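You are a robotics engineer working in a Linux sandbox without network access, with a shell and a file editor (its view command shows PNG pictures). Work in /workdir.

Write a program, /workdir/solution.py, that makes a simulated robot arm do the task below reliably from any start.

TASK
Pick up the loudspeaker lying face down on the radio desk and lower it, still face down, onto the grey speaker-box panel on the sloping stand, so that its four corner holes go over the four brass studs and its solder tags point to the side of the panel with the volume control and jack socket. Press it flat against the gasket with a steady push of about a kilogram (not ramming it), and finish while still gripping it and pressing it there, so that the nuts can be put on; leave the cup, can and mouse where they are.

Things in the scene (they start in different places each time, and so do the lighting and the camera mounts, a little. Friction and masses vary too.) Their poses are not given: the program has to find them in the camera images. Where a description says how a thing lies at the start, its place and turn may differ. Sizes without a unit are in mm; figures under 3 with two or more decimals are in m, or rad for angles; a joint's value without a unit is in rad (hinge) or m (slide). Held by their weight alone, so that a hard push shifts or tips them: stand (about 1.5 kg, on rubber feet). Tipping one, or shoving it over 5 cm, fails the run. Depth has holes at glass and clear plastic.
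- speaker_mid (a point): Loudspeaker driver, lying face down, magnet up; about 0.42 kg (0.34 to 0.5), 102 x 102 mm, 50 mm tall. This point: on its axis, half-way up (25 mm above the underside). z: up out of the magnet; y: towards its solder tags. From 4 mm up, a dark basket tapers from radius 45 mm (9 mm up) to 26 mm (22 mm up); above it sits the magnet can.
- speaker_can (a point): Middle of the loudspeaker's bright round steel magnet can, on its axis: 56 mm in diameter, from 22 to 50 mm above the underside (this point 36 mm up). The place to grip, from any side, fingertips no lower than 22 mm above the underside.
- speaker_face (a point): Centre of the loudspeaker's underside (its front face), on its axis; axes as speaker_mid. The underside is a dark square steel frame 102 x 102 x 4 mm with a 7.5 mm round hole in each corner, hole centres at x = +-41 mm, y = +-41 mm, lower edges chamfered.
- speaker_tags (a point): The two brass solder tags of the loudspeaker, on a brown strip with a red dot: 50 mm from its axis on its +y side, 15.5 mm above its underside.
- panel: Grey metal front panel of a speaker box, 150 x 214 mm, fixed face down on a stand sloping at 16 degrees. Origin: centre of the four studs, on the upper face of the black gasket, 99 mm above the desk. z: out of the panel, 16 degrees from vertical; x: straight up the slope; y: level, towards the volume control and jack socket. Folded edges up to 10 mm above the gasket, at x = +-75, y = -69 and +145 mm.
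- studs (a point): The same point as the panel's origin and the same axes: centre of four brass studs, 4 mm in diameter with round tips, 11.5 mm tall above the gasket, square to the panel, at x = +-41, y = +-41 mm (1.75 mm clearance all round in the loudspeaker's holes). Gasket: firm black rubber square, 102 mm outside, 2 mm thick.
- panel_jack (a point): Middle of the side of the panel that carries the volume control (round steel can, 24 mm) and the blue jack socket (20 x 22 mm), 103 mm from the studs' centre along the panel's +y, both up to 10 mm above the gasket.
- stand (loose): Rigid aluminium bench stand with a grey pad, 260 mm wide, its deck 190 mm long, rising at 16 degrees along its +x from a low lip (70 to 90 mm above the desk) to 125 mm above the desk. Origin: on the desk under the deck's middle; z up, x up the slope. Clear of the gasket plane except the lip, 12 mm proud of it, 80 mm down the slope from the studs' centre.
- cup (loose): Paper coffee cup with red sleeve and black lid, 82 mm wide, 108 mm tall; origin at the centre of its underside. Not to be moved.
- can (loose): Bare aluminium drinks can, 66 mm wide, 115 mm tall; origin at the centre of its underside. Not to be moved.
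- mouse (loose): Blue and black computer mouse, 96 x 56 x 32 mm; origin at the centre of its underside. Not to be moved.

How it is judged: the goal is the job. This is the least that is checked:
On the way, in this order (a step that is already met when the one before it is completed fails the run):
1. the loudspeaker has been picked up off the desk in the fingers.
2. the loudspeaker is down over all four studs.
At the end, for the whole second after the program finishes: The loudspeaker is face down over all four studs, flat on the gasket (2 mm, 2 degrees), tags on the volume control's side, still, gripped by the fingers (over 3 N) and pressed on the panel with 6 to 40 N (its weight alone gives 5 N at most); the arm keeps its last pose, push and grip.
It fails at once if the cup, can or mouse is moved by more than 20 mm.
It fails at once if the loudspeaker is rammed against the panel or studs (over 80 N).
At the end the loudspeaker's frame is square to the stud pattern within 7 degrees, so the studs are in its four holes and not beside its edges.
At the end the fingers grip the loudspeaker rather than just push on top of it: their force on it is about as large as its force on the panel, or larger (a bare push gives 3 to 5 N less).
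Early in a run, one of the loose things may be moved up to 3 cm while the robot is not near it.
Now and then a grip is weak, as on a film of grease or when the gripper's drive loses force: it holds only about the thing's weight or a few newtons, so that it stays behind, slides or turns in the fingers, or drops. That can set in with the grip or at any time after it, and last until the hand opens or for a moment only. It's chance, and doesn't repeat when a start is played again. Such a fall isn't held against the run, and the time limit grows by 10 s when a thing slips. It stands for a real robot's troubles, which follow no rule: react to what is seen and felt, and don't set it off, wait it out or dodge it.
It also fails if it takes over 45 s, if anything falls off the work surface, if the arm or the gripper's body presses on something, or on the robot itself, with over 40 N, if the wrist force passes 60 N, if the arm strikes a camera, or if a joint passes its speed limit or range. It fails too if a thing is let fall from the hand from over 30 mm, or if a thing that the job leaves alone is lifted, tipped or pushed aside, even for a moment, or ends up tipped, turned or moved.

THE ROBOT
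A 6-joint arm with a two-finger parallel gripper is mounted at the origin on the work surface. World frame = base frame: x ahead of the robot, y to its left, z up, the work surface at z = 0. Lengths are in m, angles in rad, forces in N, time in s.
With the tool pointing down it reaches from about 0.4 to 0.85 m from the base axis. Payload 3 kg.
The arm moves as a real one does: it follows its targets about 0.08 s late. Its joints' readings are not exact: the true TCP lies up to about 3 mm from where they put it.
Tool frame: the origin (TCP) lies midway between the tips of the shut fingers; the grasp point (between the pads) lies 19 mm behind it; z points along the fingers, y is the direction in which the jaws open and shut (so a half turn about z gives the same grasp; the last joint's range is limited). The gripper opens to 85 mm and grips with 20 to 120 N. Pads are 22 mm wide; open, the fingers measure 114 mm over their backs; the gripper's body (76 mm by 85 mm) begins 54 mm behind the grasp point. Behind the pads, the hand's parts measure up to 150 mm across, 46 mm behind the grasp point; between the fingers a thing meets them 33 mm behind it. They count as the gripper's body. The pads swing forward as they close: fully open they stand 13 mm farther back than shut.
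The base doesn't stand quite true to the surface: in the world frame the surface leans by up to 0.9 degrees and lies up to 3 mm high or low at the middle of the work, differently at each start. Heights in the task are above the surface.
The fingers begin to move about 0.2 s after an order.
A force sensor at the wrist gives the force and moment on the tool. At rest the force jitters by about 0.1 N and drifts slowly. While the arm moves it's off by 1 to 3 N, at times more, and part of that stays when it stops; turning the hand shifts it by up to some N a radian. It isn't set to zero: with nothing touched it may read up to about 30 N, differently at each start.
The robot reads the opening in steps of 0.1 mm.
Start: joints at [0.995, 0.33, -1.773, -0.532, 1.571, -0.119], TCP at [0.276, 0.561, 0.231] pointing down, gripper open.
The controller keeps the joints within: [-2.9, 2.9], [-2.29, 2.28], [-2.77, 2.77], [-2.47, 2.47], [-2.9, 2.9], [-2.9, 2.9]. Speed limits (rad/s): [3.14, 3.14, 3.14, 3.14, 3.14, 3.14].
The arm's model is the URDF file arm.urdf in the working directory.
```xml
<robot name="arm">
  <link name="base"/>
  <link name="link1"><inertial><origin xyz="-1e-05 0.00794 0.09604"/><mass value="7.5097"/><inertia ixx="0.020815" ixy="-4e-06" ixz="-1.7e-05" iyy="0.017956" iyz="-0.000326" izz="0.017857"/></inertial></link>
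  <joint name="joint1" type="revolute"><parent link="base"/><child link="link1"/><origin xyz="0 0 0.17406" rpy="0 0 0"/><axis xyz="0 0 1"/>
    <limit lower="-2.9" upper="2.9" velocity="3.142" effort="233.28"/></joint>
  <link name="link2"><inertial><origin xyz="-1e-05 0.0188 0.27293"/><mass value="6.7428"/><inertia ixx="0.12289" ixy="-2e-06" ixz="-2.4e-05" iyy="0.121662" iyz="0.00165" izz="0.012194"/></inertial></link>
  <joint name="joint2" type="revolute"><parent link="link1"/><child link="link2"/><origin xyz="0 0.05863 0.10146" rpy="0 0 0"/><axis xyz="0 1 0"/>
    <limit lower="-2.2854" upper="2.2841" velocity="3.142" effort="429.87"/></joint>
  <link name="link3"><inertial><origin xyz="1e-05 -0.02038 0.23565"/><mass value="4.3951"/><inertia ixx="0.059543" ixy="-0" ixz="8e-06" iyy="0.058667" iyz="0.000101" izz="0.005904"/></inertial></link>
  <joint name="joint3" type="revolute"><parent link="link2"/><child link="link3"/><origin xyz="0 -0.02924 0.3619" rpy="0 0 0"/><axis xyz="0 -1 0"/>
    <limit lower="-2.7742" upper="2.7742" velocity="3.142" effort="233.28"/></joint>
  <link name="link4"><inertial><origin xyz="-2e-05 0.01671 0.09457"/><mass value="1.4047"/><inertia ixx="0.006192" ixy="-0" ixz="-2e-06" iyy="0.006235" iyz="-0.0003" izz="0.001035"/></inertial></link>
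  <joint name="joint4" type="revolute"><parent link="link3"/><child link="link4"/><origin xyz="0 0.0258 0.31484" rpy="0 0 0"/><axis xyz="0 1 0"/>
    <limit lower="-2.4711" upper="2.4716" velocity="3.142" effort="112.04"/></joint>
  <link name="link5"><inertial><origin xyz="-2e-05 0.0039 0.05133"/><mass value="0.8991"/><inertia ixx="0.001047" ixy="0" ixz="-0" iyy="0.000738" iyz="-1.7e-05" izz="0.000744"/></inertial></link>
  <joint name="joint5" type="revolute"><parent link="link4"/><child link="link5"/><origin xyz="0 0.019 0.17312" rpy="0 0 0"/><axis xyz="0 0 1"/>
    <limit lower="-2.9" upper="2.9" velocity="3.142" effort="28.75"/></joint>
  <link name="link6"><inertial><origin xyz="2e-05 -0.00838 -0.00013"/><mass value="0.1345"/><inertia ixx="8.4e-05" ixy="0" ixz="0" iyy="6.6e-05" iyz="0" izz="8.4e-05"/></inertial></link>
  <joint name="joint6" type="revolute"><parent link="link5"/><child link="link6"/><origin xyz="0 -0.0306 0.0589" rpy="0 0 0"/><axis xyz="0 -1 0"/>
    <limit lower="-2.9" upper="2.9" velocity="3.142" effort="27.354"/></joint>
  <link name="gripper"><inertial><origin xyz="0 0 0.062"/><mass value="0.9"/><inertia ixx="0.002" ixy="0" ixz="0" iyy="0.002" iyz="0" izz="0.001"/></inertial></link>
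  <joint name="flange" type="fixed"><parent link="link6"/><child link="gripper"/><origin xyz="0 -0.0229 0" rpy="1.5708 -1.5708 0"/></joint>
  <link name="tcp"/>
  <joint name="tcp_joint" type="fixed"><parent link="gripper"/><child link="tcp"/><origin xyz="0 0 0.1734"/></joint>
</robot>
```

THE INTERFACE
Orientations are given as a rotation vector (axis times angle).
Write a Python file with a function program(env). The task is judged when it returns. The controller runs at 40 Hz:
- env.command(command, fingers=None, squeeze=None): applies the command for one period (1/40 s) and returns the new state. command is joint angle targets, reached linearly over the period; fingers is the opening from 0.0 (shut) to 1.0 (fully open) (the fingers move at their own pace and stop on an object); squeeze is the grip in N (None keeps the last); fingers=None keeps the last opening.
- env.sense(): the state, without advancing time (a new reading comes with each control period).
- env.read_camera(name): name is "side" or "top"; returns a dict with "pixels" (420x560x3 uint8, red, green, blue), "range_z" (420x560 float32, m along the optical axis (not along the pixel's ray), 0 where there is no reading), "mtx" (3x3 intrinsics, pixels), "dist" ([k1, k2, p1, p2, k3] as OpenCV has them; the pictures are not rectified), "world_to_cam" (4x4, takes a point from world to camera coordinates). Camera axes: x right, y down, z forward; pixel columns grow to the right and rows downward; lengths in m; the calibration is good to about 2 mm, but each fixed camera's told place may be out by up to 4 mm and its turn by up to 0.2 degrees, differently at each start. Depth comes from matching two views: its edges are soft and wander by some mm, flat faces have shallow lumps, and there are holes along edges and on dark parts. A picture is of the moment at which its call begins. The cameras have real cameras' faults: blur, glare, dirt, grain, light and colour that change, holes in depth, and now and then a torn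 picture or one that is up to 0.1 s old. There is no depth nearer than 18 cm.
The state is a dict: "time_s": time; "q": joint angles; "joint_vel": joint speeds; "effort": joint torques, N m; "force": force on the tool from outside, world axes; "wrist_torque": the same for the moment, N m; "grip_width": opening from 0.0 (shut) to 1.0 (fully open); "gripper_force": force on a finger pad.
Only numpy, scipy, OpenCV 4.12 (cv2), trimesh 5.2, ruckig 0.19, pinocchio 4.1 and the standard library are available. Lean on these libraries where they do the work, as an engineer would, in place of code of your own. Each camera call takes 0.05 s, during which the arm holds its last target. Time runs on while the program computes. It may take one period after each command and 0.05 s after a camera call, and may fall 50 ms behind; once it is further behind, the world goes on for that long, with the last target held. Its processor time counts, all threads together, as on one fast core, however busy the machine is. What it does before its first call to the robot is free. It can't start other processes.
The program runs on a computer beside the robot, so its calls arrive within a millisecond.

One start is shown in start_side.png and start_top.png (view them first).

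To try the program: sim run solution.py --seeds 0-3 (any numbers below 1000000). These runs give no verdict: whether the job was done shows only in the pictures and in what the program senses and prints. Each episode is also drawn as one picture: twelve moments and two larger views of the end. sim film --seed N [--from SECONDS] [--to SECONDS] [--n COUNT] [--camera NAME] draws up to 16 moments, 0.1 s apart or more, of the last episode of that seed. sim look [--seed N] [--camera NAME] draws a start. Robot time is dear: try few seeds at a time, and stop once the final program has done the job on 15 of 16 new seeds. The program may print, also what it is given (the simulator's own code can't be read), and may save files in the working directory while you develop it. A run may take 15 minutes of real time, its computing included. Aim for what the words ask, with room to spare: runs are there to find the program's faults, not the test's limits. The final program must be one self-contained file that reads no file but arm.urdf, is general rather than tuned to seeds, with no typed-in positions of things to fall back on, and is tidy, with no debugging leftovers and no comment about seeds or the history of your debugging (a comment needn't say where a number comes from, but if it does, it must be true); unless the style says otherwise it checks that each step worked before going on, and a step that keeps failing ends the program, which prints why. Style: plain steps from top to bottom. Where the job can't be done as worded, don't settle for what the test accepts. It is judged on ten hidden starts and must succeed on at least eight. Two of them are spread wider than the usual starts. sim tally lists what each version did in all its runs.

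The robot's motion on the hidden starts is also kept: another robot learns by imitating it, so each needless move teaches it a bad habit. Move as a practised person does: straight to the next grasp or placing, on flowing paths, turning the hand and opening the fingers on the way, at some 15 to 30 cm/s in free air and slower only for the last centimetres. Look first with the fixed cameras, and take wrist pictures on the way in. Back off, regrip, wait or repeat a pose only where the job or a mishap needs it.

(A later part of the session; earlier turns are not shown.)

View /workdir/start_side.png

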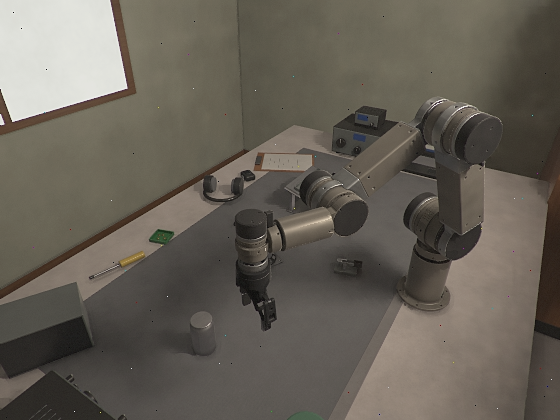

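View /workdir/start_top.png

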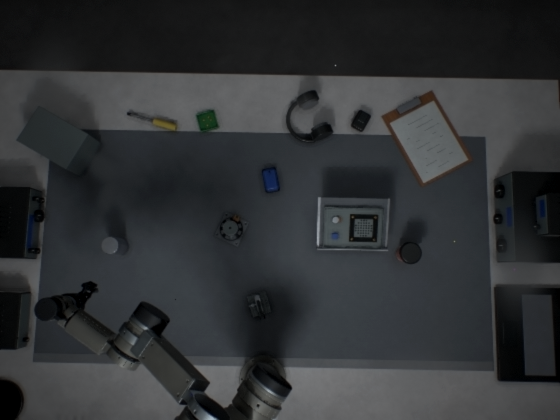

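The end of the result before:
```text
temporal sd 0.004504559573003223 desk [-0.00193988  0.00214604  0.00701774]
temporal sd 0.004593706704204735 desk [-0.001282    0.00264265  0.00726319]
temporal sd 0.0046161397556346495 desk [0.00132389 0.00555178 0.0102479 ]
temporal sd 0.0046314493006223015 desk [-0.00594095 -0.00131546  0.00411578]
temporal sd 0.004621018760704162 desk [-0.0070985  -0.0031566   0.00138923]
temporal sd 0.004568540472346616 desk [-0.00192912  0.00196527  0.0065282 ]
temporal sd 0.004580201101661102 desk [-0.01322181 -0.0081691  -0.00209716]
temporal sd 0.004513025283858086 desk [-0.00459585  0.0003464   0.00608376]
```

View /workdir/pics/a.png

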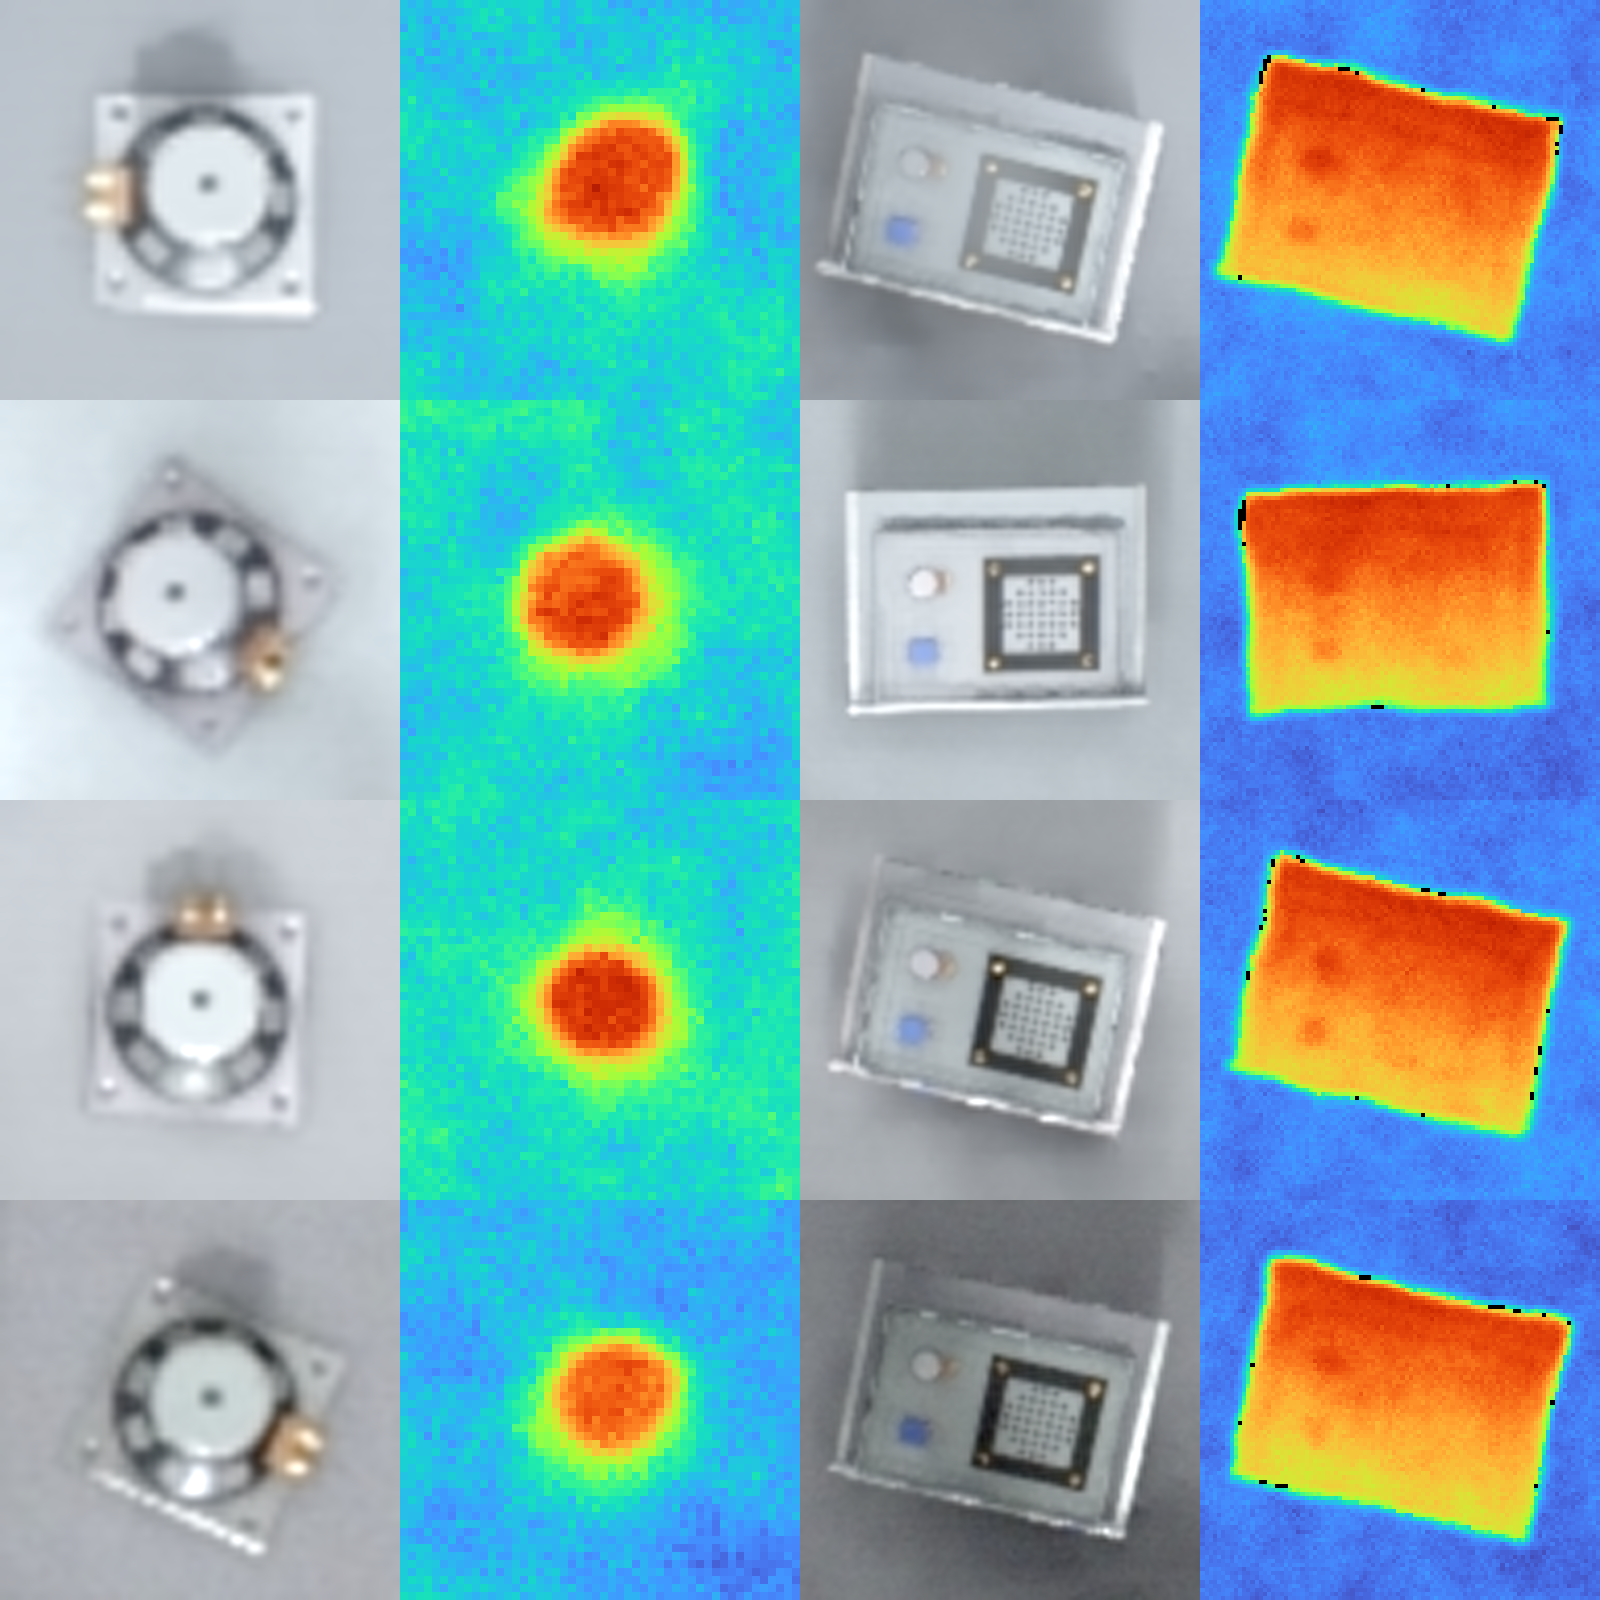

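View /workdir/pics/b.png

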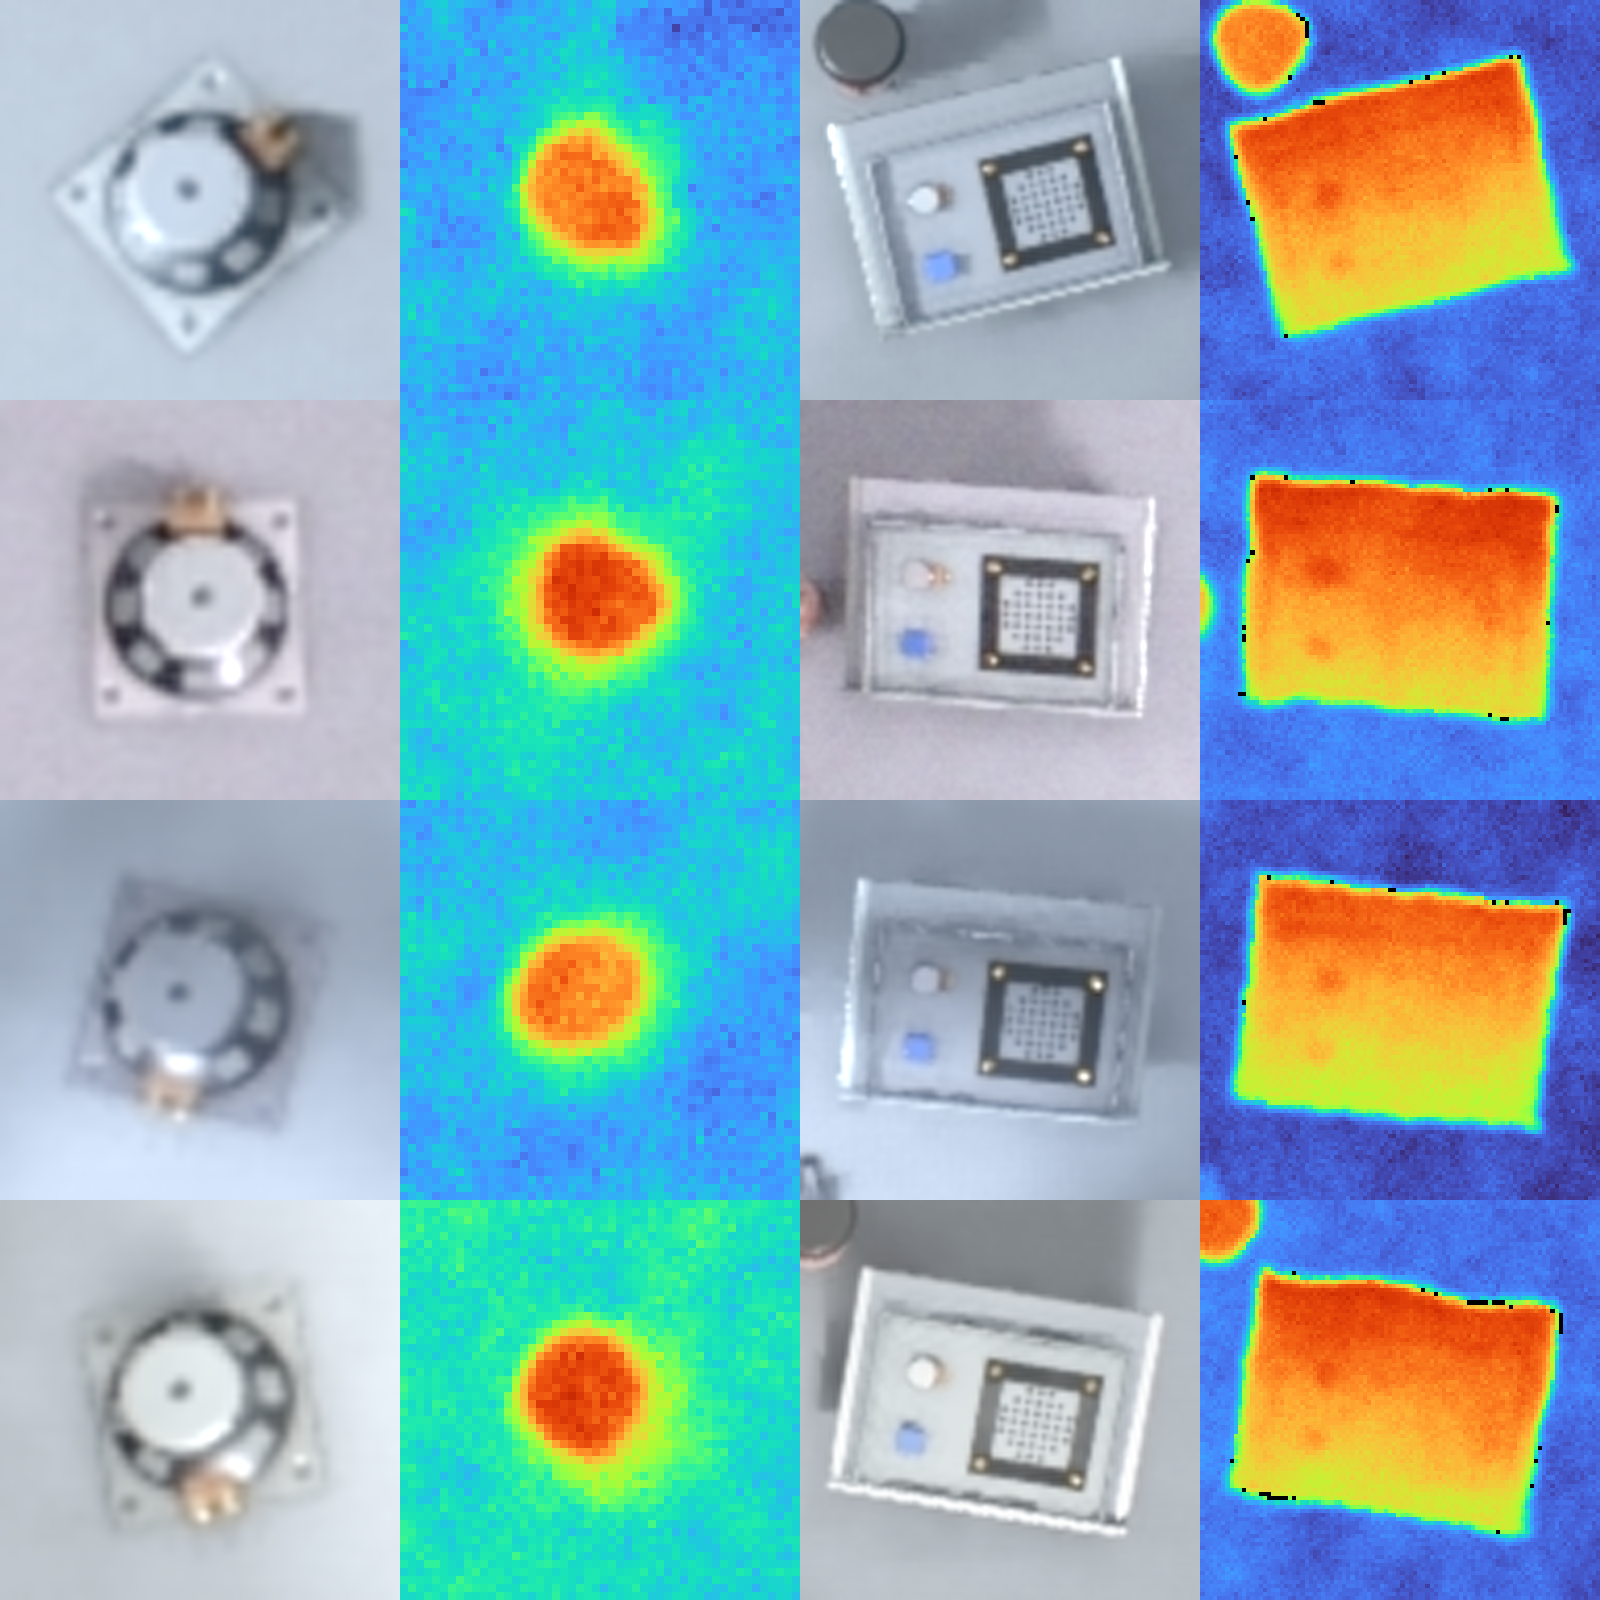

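```bash
cd /workdir; cat > p0.py <<'E'
import pickle,glob,cv2,numpy as np
from scipy.spatial.transform import Rotation as Rot
fs=sorted(glob.glob('data/g*.pkl'))
out=[]
for f in fs:
    d=pickle.load(open(f,'rb'))
    G=[c['pixels'].mean(2).astype('f4') for c in d['top']]
    print(f,[np.round(cv2.phaseCorrelate(G[0][60:360,100:500].copy(),g[60:360,100:500].copy(),cv2.createHanningWindow((400,300),5))[0],2).tolist() for g in G[1:]],[round(float(g.mean()),1) for g in G],np.std(G[0]-G[1]))
    for nm in('top','side'):
        c=d[nm][0];K=c['mtx'];T=np.linalg.inv(c['world_to_cam'])
        z=np.median([c['range_z'] for c in d[nm]],0)
        v,u=np.mgrid[:420,:560]
        P=np.stack([(u-K[0,2])/K[0,0]*z,(v-K[1,2])/K[0,0]*z,z],-1)@T[:3,:3].T+T[:3,3]
        m=(z>0)&(P[...,0]>.1)&(P[...,0]<.95)&(abs(P[...,1])<.7)&(abs(P[...,2])<.03)
        Q=P[m];A=np.c_[Q[:,0]-.55,Q[:,1],np.ones(len(Q))];w=np.ones(len(Q),bool)
        for i in range(4):
            k=np.linalg.lstsq(A[w],Q[w,2],rcond=None)[0];r=Q[:,2]-A@k;w=abs(r)<2.5*r[w].std()
        print('  ',nm,np.degrees(k[:2]).round(2),(k[2]*1e3).round(1),r[w].std())
        if nm=='top':
            h=P[...,2]-k[0]*(P[...,0]-.55)-k[1]*P[...,1]-k[2]
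            out.append(cv2.applyColorMap(np.clip(cv2.blur(h,(5,5))/.01*128+128,0,255).astype('uint8'),cv2.COLORMAP_TURBO))
cv2.imwrite('pics/t.png',np.vstack([np.hstack(out[i:i+3]) for i in (0,3)]))
E
python p0.py
```

View /workdir/pics/t.png

```text
data/g0_15102.pkl [[0.05, 0.03], [0.01, 0.01], [0.1, 0.05], [0.05, 0.03], [0.06, 0.04]] [161.8, 138.0, 158.4, 115.7, 139.7, 139.7] 6.0117106
   top [0.05 0.49] 6.7 0.003092803668123817
   side [-0.18  0.59] 0.2 0.002057643278270956
data/g1_27713.pkl [[-0.01, -0.0], [0.02, -0.0], [0.02, -0.01], [0.0, 0.0], [0.01, -0.01]] [123.3, 136.1, 135.7, 135.9, 135.8, 108.1] 3.6414104
   top [0.87 0.08] 6.3 0.003240495182084505
   side [0.88 0.02] 0.8 0.002095514414539355
data/g2_27810.pkl [[0.01, -0.0], [0.02, 0.01], [0.01, 0.01], [-0.0, 0.0], [0.0, 0.0]] [118.5, 111.4, 102.1, 112.0, 114.0, 113.6] 6.0535717
   top [-0.56 -0.22] 9.4 0.003129257005684061
   side [-0.61 -0.06] -4.9 0.0020776745344118015
data/g3_27843.pkl [[-0.01, 0.0], [0.01, -0.01], [0.0, -0.01], [-0.03, -0.01], [-0.02, -0.02]] [82.9, 82.6, 83.7, 82.7, 83.9, 83.1] 5.7840066
   top [0.3  0.59] 3.5 0.0031422006385009565
   side [0.33 0.68] 4.8 0.002196576429635896
data/g4_27871.pkl [[0.0, 0.0], [0.0, 0.01], [0.0, 0.0], [0.0, 0.0], [0.0, -0.01]] [79.4, 79.4, 81.9, 79.4, 79.4, 79.4] 0.6262004
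   top [-0.69  0.14] 1.0 0.0031787822592863582
   side [-0.83 -0.11] 2.2 0.00218161451013042
data/g5_33173.pkl [[0.01, -0.01], [0.0, 0.03], [0.0, -0.01], [0.02, 0.02], [-0.02, -0.01]] [88.6, 89.3, 87.5, 88.9, 75.5, 87.8] 6.147501
   top [-0.6  -0.05] 5.7 0.003087003351370335
   side [-0.52  0.13] 5.8 0.00209915157073124
data/g6_33179.pkl [[0.0, -0.0], [0.01, 0.0], [0.01, -0.0], [-0.0, 0.0], [0.03, -0.0]] [133.2, 122.4, 133.2, 133.2, 133.2, 171.9] 3.181543
   top [0.   0.75] -3.1 0.0031618769021513546
   side [0.02 0.83] -1.0 0.002156755372662075
data/g7_33246.pkl [[0.04, -0.02], [0.04, -0.03], [0.0, 0.01], [0.04, -0.02], [0.04, -0.03]] [154.4, 132.5, 115.1, 156.0, 132.2, 115.8] 6.1304374
   top [0.6  0.65] 4.8 0.003069313262110609
   side [0.44 0.67] 0.7 0.0021162573913984795
```

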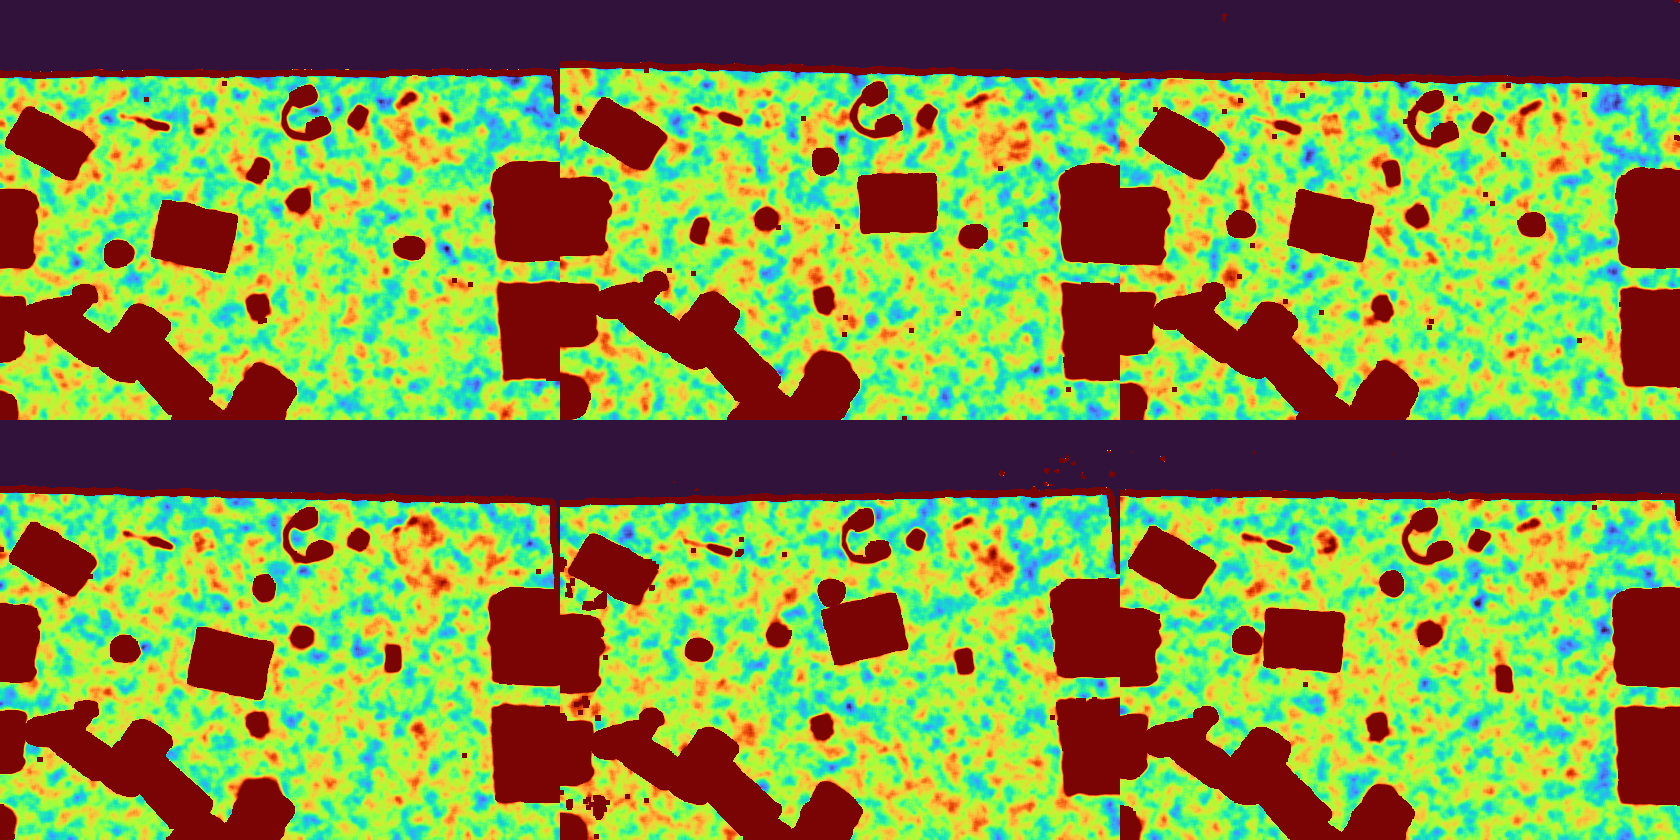

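```bash
cd /workdir; cat > vis.py <<'E'
import cv2
import numpy as np
from scipy.optimize import minimize
from scipy.spatial.transform import Rotation

cv2.setNumThreads(1)
MM = 1e-3
SLOPE = np.radians(16)
WORK_MIDDLE = np.array([0.58, 0.0])

def pose(xyz=(0, 0, 0), rotvec=(0, 0, 0)):
    T = np.eye(4)
    T[:3, :3] = Rotation.from_rotvec(rotvec).as_matrix()
    T[:3, 3] = xyz
    return T

def planar(x, y, yaw):
    return pose((x, y, 0), (0, 0, yaw))

class View:
    def __init__(self, shots):
        self.K, self.world_to_cam = shots[0]["mtx"], shots[0]["world_to_cam"]
        self.shots = shots
        self.rgb = np.mean([s["pixels"] for s in shots], 0, dtype=np.float32)
    def points(self):
        depth = np.array([s["range_z"] for s in self.shots])
        count = (depth > 0).sum(0)
        z = np.where(count > 0, depth.sum(0) / np.maximum(count, 1), np.nan).astype(np.float32)
        v, u = np.indices(z.shape, np.float32)
        rays = np.dstack([u * z, v * z, z])
        T = np.linalg.inv(self.world_to_cam)
        return cv2.transform(rays, np.c_[T[:3, :3] @ np.linalg.inv(self.K), T[:3, 3]])
    def project(self, p):
        c = (p @ self.world_to_cam[:3, :3].T + self.world_to_cam[:3, 3]) @ self.K.T
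        return c[..., :2] / c[..., 2:]
    def flatten(self, plane, half):
        """image of the plane's xy, 1 mm a pixel, origin at (half, half)"""
        grid = np.array([[MM, 0, -half * MM], [0, MM, -half * MM], [0, 0, 0], [0, 0, 1]])
        H = self.K @ (self.world_to_cam @ plane)[:3] @ grid
        return cv2.warpPerspective(self.rgb, H, (2 * half + 1,) * 2, flags=cv2.INTER_CUBIC | cv2.WARP_INVERSE_MAP)
    def onto(self, plane, p):
        """where the ray through p meets the plane"""
        eye = np.linalg.inv(self.world_to_cam)[:3, 3]
        n = plane[:3, 2]
        return eye + (p - eye) * ((plane[:3, 3] - eye) @ n) / ((p - eye) @ n)

def fit_plane(p):
    A, keep = np.c_[p[:, :2], np.ones(len(p))], np.ones(len(p), bool)
    for _ in range(4):
        k = np.linalg.lstsq(A[keep], p[keep, 2], rcond=None)[0]
        r = p[:, 2] - A @ k
        keep = abs(r) < 2.5 * r[keep].std()
    return k

def survey(view):
    P = view.points()
    p = P[::3, ::3].reshape(-1, 3)
    k = fit_plane(p[(p[:, 0] > 0.1) & (p[:, 0] < 0.95) & (abs(p[:, 1]) < 0.7) & (abs(p[:, 2]) < 0.03)])
    desk = pose((*WORK_MIDDLE, 0), (k[1], -k[0], 0))
    height = P[..., 2] - P[..., 0] * k[0] - P[..., 1] * k[1] - k[2]
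    reach = np.hypot(P[..., 0], P[..., 1])
    height[~((reach > 0.3) & (reach < 1.0))] = np.nan
    return desk, P, height

def disc(n):
    return cv2.getStructuringElement(cv2.MORPH_ELLIPSE, (n, n))

def gasket_template():
    y, x = (np.mgrid[:121 * 4, :121 * 4] - 241.5) / 4
    r = np.maximum(abs(x), abs(y))
    t = np.where((r < 51) & (r > 35), 0, 1).astype(np.float32)
    return cv2.GaussianBlur(cv2.resize(t, (121, 121), interpolation=cv2.INTER_AREA), (0, 0), 2.2)
GASKET = gasket_template()

def refine_panel(view, panel, search=40):
    grey = view.flatten(panel, 60 + search)[..., 2].copy()
    _, _, _, (u, v) = cv2.minMaxLoc(cv2.matchTemplate(grey, GASKET, cv2.TM_CCOEFF_NORMED))
    y, x = abs(np.mgrid[-60:61, -60:61])
    W = np.float32([[1, 0, u], [0, 1, v]])
    score, W = cv2.findTransformECC(GASKET, grey, W, cv2.MOTION_EUCLIDEAN, (3, 40, 1e-5), None, 3)
    x, y = (W @ [60, 60, 1] - 60 - search) * MM
    return panel @ planar(x, y, np.arctan2(W[1, 0], W[0, 0])), score

def panel_pose(desk, xy, yaw):
    return desk @ pose((*xy, 0.099), (0, 0, yaw)) @ pose(rotvec=(0, -SLOPE, 0))

def find_panel(view, desk, P, height):
    mask = ((height > 0.055) & (height < 0.145)).astype(np.uint8)
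    mask = cv2.morphologyEx(cv2.morphologyEx(mask, cv2.MORPH_CLOSE, disc(3)), cv2.MORPH_OPEN, disc(35))
    n, labels = cv2.connectedComponents(mask)
    best = None, 0
    for i in range(1, n):
        p = P[(labels == i) & np.isfinite(height)]
        k = fit_plane(p)
        if abs(np.arctan(np.hypot(*k[:2])) - SLOPE) > 0.12:
            continue
        panel = panel_pose(desk, p[:, :2].mean(0) - WORK_MIDDLE, np.arctan2(k[1], k[0])) @ planar(0, -0.038, 0)
        for search in (45, 10):
            panel, score = refine_panel(view, panel, search)
            local = np.linalg.inv(desk) @ panel
            at = view.onto(desk @ pose((0, 0, 0.099)), panel[:3, 3])
            panel = panel_pose(desk, (np.linalg.inv(desk) @ [*at, 1])[:2], np.arctan2(-local[0, 1], local[1, 1]))
        if score > best[1]:
            best = panel, score
    return best

def sample(img, xy):
    c = (img.shape[0] - 1) / 2
    m = (xy + c).astype(np.float32)
    return cv2.remap(img, m.reshape(len(m), -1, 2), None, cv2.INTER_LINEAR).reshape(m.shape[:-1] + img.shape[2:])

def refine_speaker(view, guess, dbg=None):
    blur = lambda a, s: cv2.GaussianBlur(a, (0, 0), s)
    grey = np.log(view.flatten(guess @ pose((0, 0, 0.05)), 60).mean(2).clip(1))
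    y, x = np.mgrid[-22:23, -22:23]
    r = np.hypot(x, y)
    t = blur((r > 3.5).astype(np.float32), 2.2)[10:-10, 10:-10]
    m = cv2.matchTemplate(grey[33:-33, 33:-33], t, cv2.TM_CCOEFF_NORMED)
    m = cv2.resize(m, None, fx=5, fy=5, interpolation=cv2.INTER_CUBIC)
    _, dot, _, uv = cv2.minMaxLoc(m)
    centre = guess @ planar(*((np.array(uv) - (len(m) - 1) / 2) / 5 * MM), 0)
    rgb = view.flatten(centre @ pose((0, 0, 0.0155)), 70).clip(1)
    warm = blur((rgb[..., 0] - rgb[..., 2]) / rgb.mean(), 3)
    y, x = np.mgrid[-70:71, -70:71]
    ring = abs(np.hypot(x, y) - 49) < 12
    warm = (warm - np.median(warm[ring])) * ring
    tags = warm.max()
    w = (warm - 0.4 * tags).clip(0)
    yaw0 = np.arctan2((w * y).sum(), (w * x).sum()) - np.pi / 2
    speaker = centre @ planar(0, 0, yaw0)
    img = np.log(view.flatten(speaker @ pose((0, 0, 0.003)), 85).clip(1))
    if dbg is not None: dbg.append(img)
    along = np.r_[-48:-15:2, 16:49:2]
    def edges(dx, dy, yaw):
        a = yaw[:, None] + np.arange(4) * np.pi / 2
        n = np.stack([np.cos(a), np.sin(a)], -1)[:, :, None, None]
        tt = np.stack([-np.sin(a), np.cos(a)], -1)[:, :, None, None]
        xy = n * (51 + np.array([-2., 2]))[:, None] + tt * along[:, None, None] + [dx, dy]
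        s = sample(img, xy)
        step = (s[..., 1, :] - s[..., 0, :]).reshape(len(yaw), 8, -1, 3).mean(2)
        lum = step.mean(-1, keepdims=True)
        e = np.sqrt(lum[..., 0] ** 2 + 4 * ((step - lum) ** 2).sum(-1))
        return np.sqrt(e + 0.01).sum(1)
    ys = np.radians(np.arange(-12, 12.1, .1))
    sc = edges(0, 0, ys)
    yaw = ys[sc.argmax()]
    o = minimize(lambda p: -edges(p[0], p[1], np.radians(p[2:]))[0], [0, 0, np.degrees(yaw)], method='Nelder-Mead', options=dict(initial_simplex=np.r_[[[0,0,0]],np.eye(3)]+[0,0,np.degrees(yaw)],xatol=.05,fatol=1e-3))
    if dbg is not None: print('  dot %.2f tags %.2f yaw %.1f'%(dot,tags,np.degrees(yaw)),o.x.round(2),sc.max().round(2),np.median(sc).round(2))
    return speaker @ planar(0, 0, yaw), dot * min(tags, .2)

def find_speaker(view, desk, P, height, dbg=None):
    mask = ((height > 0.036) & (height < 0.07)).astype(np.uint8)
    n, labels, stats, _ = cv2.connectedComponentsWithStats(cv2.morphologyEx(mask, cv2.MORPH_OPEN, disc(7)))
    best = None, 0
    for i in range(1, n):
        if not 90 < stats[i, cv2.CC_STAT_AREA] < 400: continue
        p = np.nanmean(P[labels == i], 0)
        at = np.linalg.inv(desk) @ [*view.onto(desk @ pose((0, 0, 0.05)), p), 1]
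        d=[]
        found = refine_speaker(view, desk @ planar(at[0], at[1], 0), d if dbg is not None else None)
        if dbg is not None: print('   cand',p.round(3),stats[i,4],found[1])
        if found[1] > best[1]:
            best = found; bd=d
    if dbg is not None: dbg+=bd
    return best
E
cat > p1.py <<'E'
from vis import *
import pickle,glob,time
A=[];B=[];C=[]
for f in sorted(glob.glob('data/g*.pkl')):
    d=pickle.load(open(f,'rb'))
    t=time.time();v=View(d['top'][:4]);s=survey(v);t1=time.time();pan,sc=find_panel(v,*s);t2=time.time();dbg=[];sp,ss=find_speaker(v,*s,dbg);t3=time.time()
    print(f,pan[:3,3].round(4),round(sc,3),sp[:3,3].round(4),np.round([t1-t,t2-t1,t3-t2],3))
    nm=lambda I:cv2.resize(cv2.normalize(I,None,0,255,cv2.NORM_MINMAX).astype('uint8')[:,:,::-1],None,fx=2.4,fy=2.4,interpolation=cv2.INTER_CUBIC)
    a=v.flatten(pan,85);A.append(nm(a));C.append(a/a.mean())
    b=nm(np.log(v.flatten(sp@pose((0,0,.003)),85)));k=lambda m:int(round((m+85.5)*2.4-.5))
    for i in(-1,1):
        for j in(-1,1): cv2.circle(b,(k(51*i),k(51*j)),1,(0,0,255),-1);cv2.circle(b,(k(41*i),k(41*j)),12,(0,255,0),1)
    B.append(b)
cv2.imwrite('pics/t.png',np.vstack([np.hstack(L) for L in (A[:4],A[4:8],B[:4],B[4:8])]))
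m=np.mean(C,0)[...,2];print(m[60:110].mean(0)[20:66].round(2),m[60:110].mean(0)[::-1][20:66].round(2),m[:,60:110].mean(1)[20:66].round(2),m[:,60:110].mean(1)[::-1][20:66].round(2),sep='\n')
E
python p1.py
```

View /workdir/pics/t.png

```text
  dot 1.00 tags 0.42 yaw -0.0 [-1.77 -0.39 -0.84] 3.43 2.3
   cand [ 0.659 -0.132  0.053] 188 0.20013408660888674
data/g0_15102.pkl [0.5005 0.2111 0.1008] 0.898 [ 0.6594 -0.1288 -0.001 ] [0.017 0.027 0.012]
  dot 1.00 tags 0.41 yaw 1.5 [-0.71 -0.88  1.4 ] 2.24 2.14
   cand [0.565 0.243 0.052] 150 0.19936299324035645
data/g1_27713.pkl [ 0.6101 -0.2821  0.0991] 0.946 [5.695e-01 2.486e-01 2.000e-04] [0.009 0.02  0.012]
  dot 1.00 tags 0.41 yaw -0.0 [-1.    0.04 -0.01] 2.61 1.9
   cand [ 0.602 -0.105  0.055] 129 0.20074265003204347
data/g2_27810.pkl [0.5353 0.1767 0.0988] 0.909 [ 6.031e-01 -1.045e-01  2.000e-04] [0.008 0.024 0.013]
  dot 0.99 tags 0.58 yaw -0.0 [1.5  0.5  0.71] 2.86 2.26
   cand [ 0.607 -0.142  0.049] 145 0.1977730393409729
data/g3_27843.pkl [0.4736 0.0854 0.0993] 0.923 [ 0.606  -0.1417 -0.0013] [0.01  0.022 0.013]
  dot 0.99 tags 0.45 yaw 2.7 [-0.05 -1.18  2.62] 2.79 2.04
   cand [0.607 0.192 0.046] 163 0.19786579608917237
data/g4_27871.pkl [ 0.6091 -0.1761  0.0982] 0.942 [6.074e-01 1.915e-01 1.000e-04] [0.009 0.023 0.012]
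  dot 0.99 tags 0.45 yaw 1.8 [ 0.81 -0.33  1.8 ] 2.86 2.0
   cand [ 0.616 -0.175  0.052] 166 0.19808716773986818
data/g5_33173.pkl [0.5637 0.247  0.099 ] 0.95 [ 6.145e-01 -1.780e-01 -2.000e-04] [0.009 0.022 0.012]
  dot 0.96 tags 0.40 yaw -0.0 [0.2  0.77 0.1 ] 2.74 2.31
   cand [0.556 0.324 0.045] 155 0.191104793548584
data/g6_33179.pkl [ 0.4375 -0.2     0.0964] 0.817 [0.5541 0.3221 0.0042] [0.008 0.025 0.012]
  dot 0.99 tags 0.43 yaw 8.7 [ 0.96 -0.42  8.8 ] 2.05 1.91
   cand [0.597 0.331 0.054] 147 0.19718923568725588
data/g7_33246.pkl [ 0.57   -0.2182  0.0964] 0.941 [0.5988 0.3317 0.004 ] [0.008 0.02  0.01 ]
[1.18 1.2  1.21 1.22 1.23 1.24 1.25 1.26 1.26 1.26 1.25 1.21 1.14 1.04
 0.9  0.76 0.63 0.53 0.47 0.43 0.41 0.4  0.4  0.4  0.4  0.4  0.41 0.43
 0.47 0.54 0.64 0.77 0.91 1.02 1.11 1.15 1.17 1.18 1.2  1.22 1.25 1.27
 1.27 1.24 1.19 1.14]
[1.26 1.28 1.3  1.31 1.32 1.32 1.32 1.32 1.31 1.3  1.28 1.23 1.15 1.04
 0.9  0.76 0.63 0.54 0.49 0.45 0.44 0.44 0.44 0.44 0.44 0.44 0.45 0.46
 0.49 0.55 0.64 0.75 0.88 1.   1.09 1.13 1.16 1.18 1.2  1.24 1.27 1.28
 1.27 1.23 1.19 1.14]
[1.22 1.22 1.24 1.25 1.27 1.29 1.3  1.31 1.31 1.31 1.29 1.25 1.18 1.06
 0.92 0.77 0.63 0.53 0.47 0.43 0.42 0.41 0.41 0.42 0.42 0.42 0.42 0.44
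 0.47 0.53 0.63 0.75 0.89 1.01 1.11 1.16 1.18 1.19 1.21 1.24 1.28 1.3
 1.3  1.26 1.21 1.16]
[1.34 1.34 1.34 1.34 1.34 1.33 1.33 1.33 1.32 1.31 1.29 1.25 1.17 1.06
 0.92 0.78 0.65 0.56 0.5  0.46 0.44 0.44 0.44 0.44 0.44 0.44 0.44 0.46
 0.49 0.55 0.64 0.76 0.89 1.   1.08 1.12 1.13 1.13 1.15 1.19 1.22 1.24
 1.24 1.2  1.16 1.12]
```

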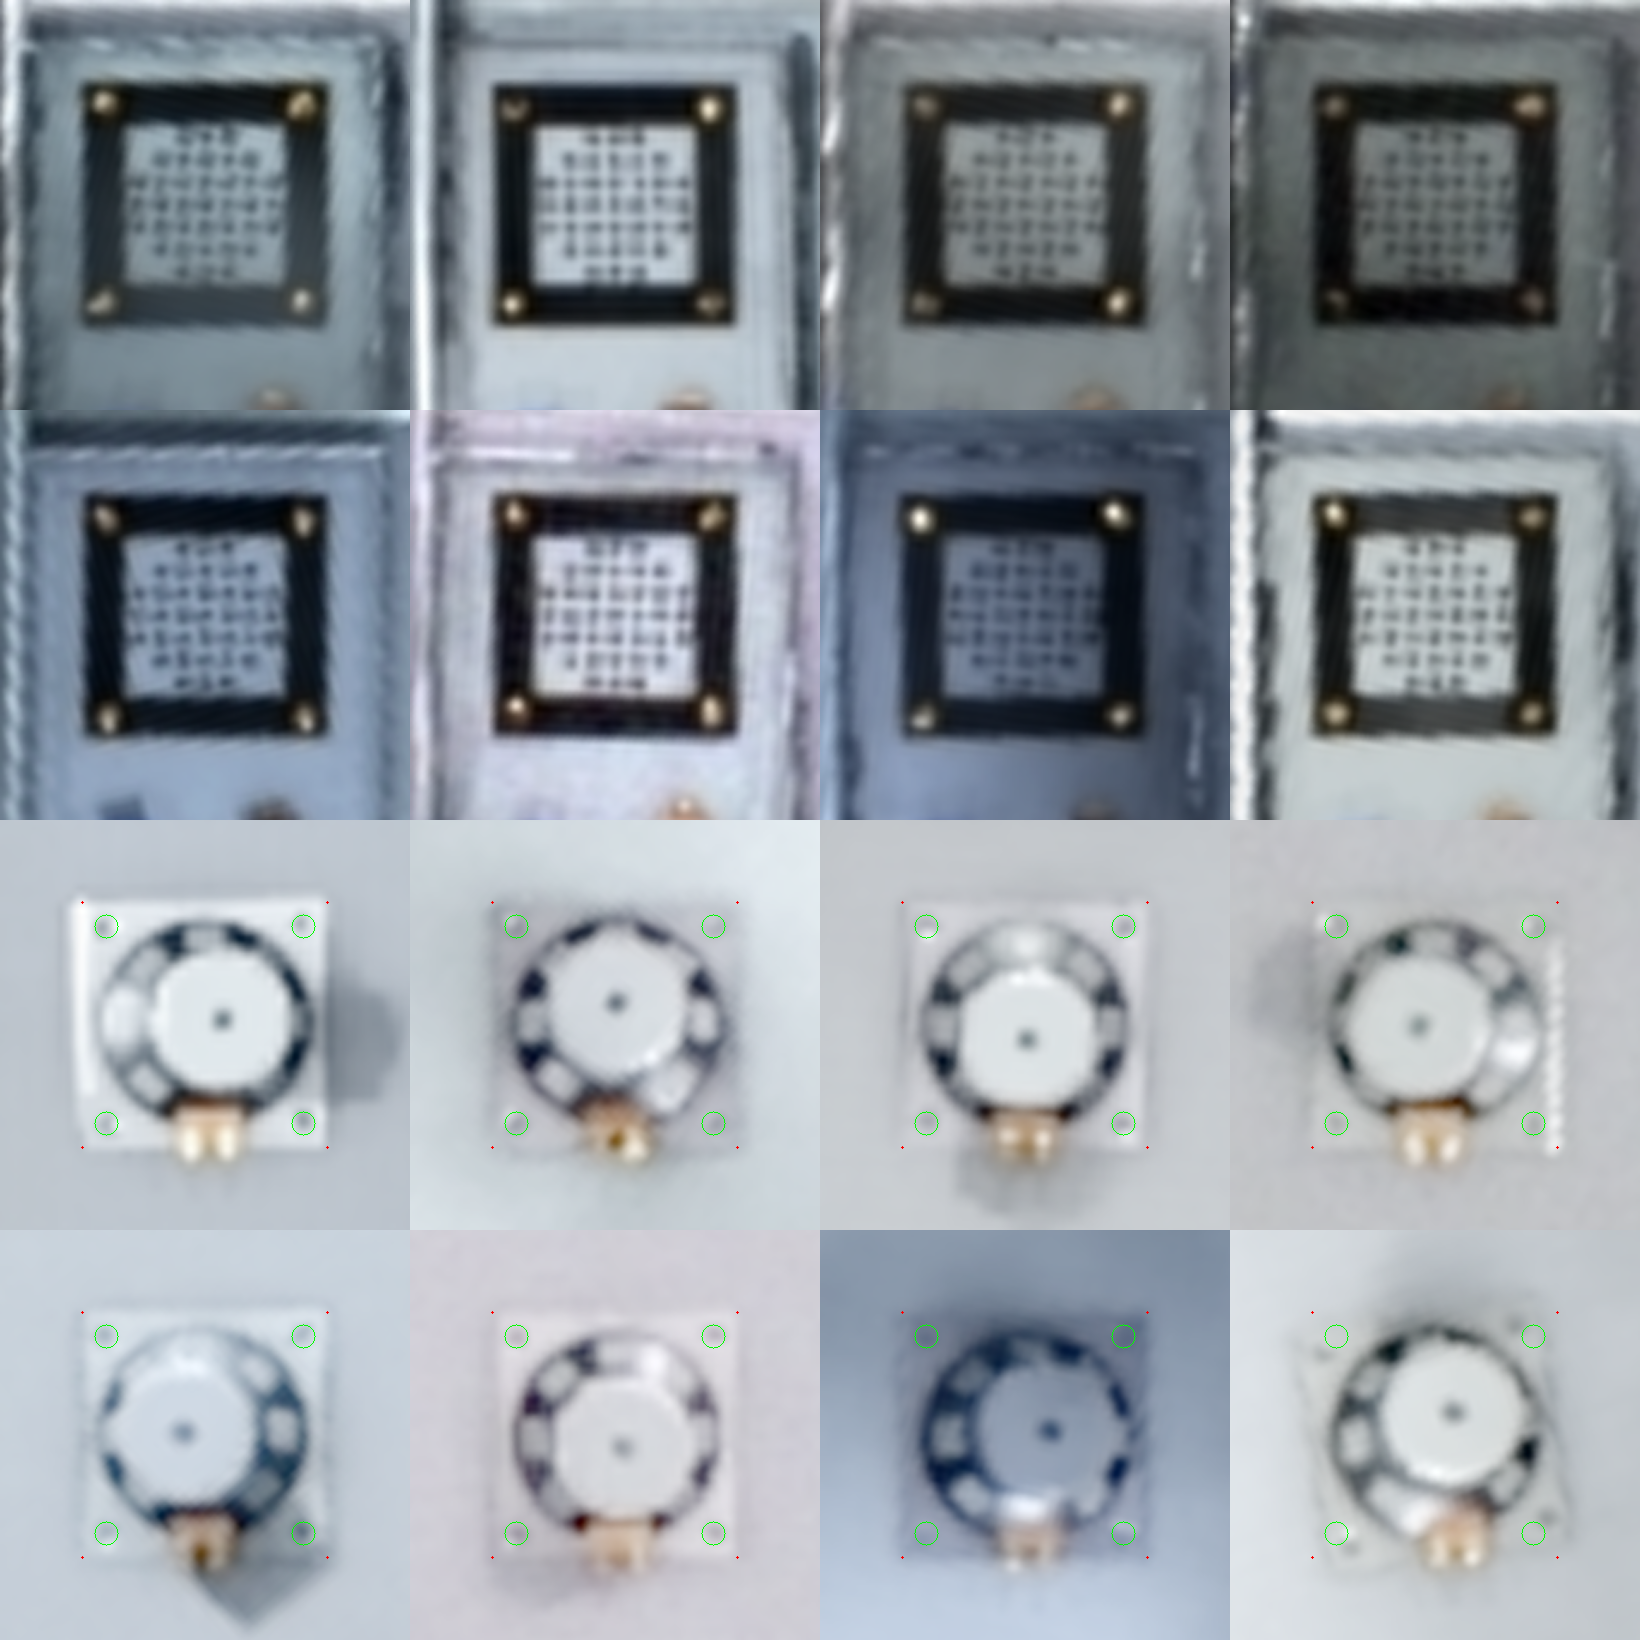

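```bash
cd /workdir; cat > mot.py <<'E'
import pinocchio as pin
from scipy.interpolate import BSpline
DT = 1 / 40
FLIP = pose(rotvec=(np.pi, 0, 0))
MODEL = pin.buildModelFromUrdf("arm.urdf")
DATA = MODEL.createData()
TCP = MODEL.getFrameId("tcp")
def fk(q):
    pin.framesForwardKinematics(MODEL, DATA, q)
    return DATA.oMf[TCP].homogeneous.copy()
def ik(T, q):
    for _ in range(20):
        now = fk(q)
        err = np.r_[T[:3, 3] - now[:3, 3], pin.log3(T[:3, :3] @ now[:3, :3].T)]
        if abs(err).max() < 1e-6: break
        J = pin.computeFrameJacobian(MODEL, DATA, q, TCP, pin.LOCAL_WORLD_ALIGNED)
        q = q + np.linalg.solve(J.T @ J + 1e-6 * np.eye(6), J.T @ err)
    return q
E
cat > proto_main.py <<'E'
import pickle,time
def program(env):
    L=[];pics={}
    s=env.sense();q=s['q'].copy()
    def cmd(T,tag,**k):
        nonlocal q,s
        q=ik(T,q);s=env.command(q,**k);L.append((tag,dict(s),T.copy(),fk(s['q'])))
    def shoot(n):
        pics[n]=dict(top=[env.read_camera('top') for i in range(2)],side=[env.read_camera('side') for i in range(2)],T=fk(env.sense()['q']))
    def move(via,T,dur,tag,turn=None):
        T0=fk(q);P=np.array([T0[:3,3],*via,T[:3,3]]);k=min(3,len(P)-1)
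        sp=BSpline(np.r_[[0]*k,np.linspace(0,1,len(P)-k+1),[1]*k],P,k)
        r=pin.log3(T[:3,:3]@T0[:3,:3].T);n=int(dur*40)
        for i in range(1,n+1):
            u=i/n;u=u**3*(10-15*u+6*u*u);X=np.eye(4);X[:3,3]=sp(u);w=min(1,u/.8);w=w*w*(3-2*w);X[:3,:3]=pin.exp3(r*w)@T0[:3,:3];cmd(X,tag)
    shots=[env.read_camera('top') for i in range(4)]
    v=View(shots);sv=survey(v);pan,_=find_panel(v,*sv);spk,_=find_speaker(v,*sv)
    best=None
    for a in (JAW,JAW+np.pi):
        G=pose((0,0,.023),(0,0,a))@FLIP
        T0=fk(q);r1=pin.log3((spk@G)[:3,:3]@T0[:3,:3].T)[2];r2=pin.log3(pan[:3,:3]@spk[:3,:3].T)[2]
        c=max(abs(r1),abs(r1+r2))
        if best is None or c<best[0]: best=c,G
    G=best[1];up=lambda T,h:(T@pose((0,0,h))@G)
    move([up(spk,.2)[:3,3],up(spk,.12)[:3,3]],up(spk,0),3.5,'reach')
    for i in range(10): cmd(up(spk,0),'settle')
    shoot('open')
    for i in range(36): cmd(up(spk,0),'close',fingers=0,squeeze=60)
    shoot('shut')
    v=View(pics['shut']['top']);p2,sc=find_panel(v,*survey(v));print('panel again',(np.linalg.inv(pan)@p2)[:3,3]*1e3,sc)
    if sc>.7:pan=p2
    move([up(spk,.15)[:3,3],up(spk,.2)[:3,3],up(pan,.11)[:3,3],up(pan,.07)[:3,3]],up(pan,.022),4,'carry')
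    for i in range(12): cmd(up(pan,.022),'hover')
    shoot('hover')
    cmd(up(pan,.022),'hover');F0=s['force'].copy();x=np.array([0,0,.022]);R=pan[:3,:3]
    for i in range(200):
        F=R.T@(s['force']-F0)
        x[2]-=np.clip((8-F[2])*.001,-.008,.008)*DT
        x[:2]+=np.clip(F[:2]*.001,-.005,.005)*DT*(F[2]>1.5)
        cmd(pan@pose(x)@G,'press')
    print('end',x*1e3,F,s['grip_width'],s['gripper_force'])
    shoot('end')
    pickle.dump(dict(L=L,pics=pics,pan=pan,spk=spk,G=G,top=shots),open('/workdir/data/r%s_%d.pkl'%(NAME,int(abs(spk[1,3])*1e3)),'wb'))
E
(cat vis.py mot.py proto_main.py; echo "JAW=np.pi/2;NAME='a'") > pa.py; (cat vis.py mot.py proto_main.py; echo "JAW=0;NAME='b'") > pb.py
sim run pa.py --seeds 0-1; sim run pb.py --seeds 2,4; ls data pics
```

```text
seed 0: ran (16.34 s, 0.07 s of it while the program computed)
  peaks (forces smoothed over 0.04 s; joint_speed as a share of its limit): {'wrist_N': 13.0, 'joint_speed': 0.47}
  printed:
    panel again [ 0.32762561 -1.07958105 -0.15085227] 0.7640619886758134
    end [-3.77152571 -1.87126914  3.45858807] [-7.47138783  0.11752289 13.92500506] 0.6385948477751756 65.37924528121948
seed 1: ran (16.27 s)
  peaks (forces smoothed over 0.04 s; joint_speed as a share of its limit): {'wrist_N': 16.63, 'joint_speed': 0.96}
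  printed:
    panel again [ 0.00811142  0.17853765 -0.07190798] 0.947958846086188
    end [ 1.38935535 -3.70234818 11.08989992] [-2.26006013  2.91952786 10.74874671] 0.6354098360655738 65.10982632637024
seed 0 drawn, picture: /workdir/pics/film_10_0.png
seed 1 drawn, picture: /workdir/pics/film_10_1.png
2 run
seed 2: ran (16.35 s, 0.07 s of it while the program computed)
  peaks (forces smoothed over 0.04 s; joint_speed as a share of its limit): {'wrist_N': 11.28, 'joint_speed': 0.95}
  printed:
    panel again [ 3.90407702 27.50142741 -1.15881235] 0.9014307095144727
    end [-0.46856506 -1.11373561 14.90424931] [1.02136562 0.99500469 7.69172241] 0.6370023419203746 64.62278366088867
seed 4: ran (16.27 s)
  peaks (forces smoothed over 0.04 s; joint_speed as a share of its limit): {'wrist_N': 13.54, 'joint_speed': 0.45}
  printed:
    panel again [ 0.21638904 -0.59450599 -0.00886389] 0.9343868767967227
    end [ 2.65061828  1.66922657 15.32022029] [-0.85046299 -0.20466546  9.47627541] 0.6385948477751756 65.1526415348053
seed 2 drawn, picture: /workdir/pics/film_12_2.png
seed 4 drawn, picture: /workdir/pics/film_12_4.png
2 run
data:
g0_15102.pkl
g1_27713.pkl
g2_27810.pkl
g3_27843.pkl
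g4_27871.pkl
g5_33173.pkl
g6_33179.pkl
g7_33246.pkl
ra_128.pkl
ra_191.pkl
rb_104.pkl
rb_141.pkl

pics:
a.png
b.png
film_10_0.png
film_10_1.png
film_12_2.png
film_12_4.png
look_1.png
s.png
t.png
```

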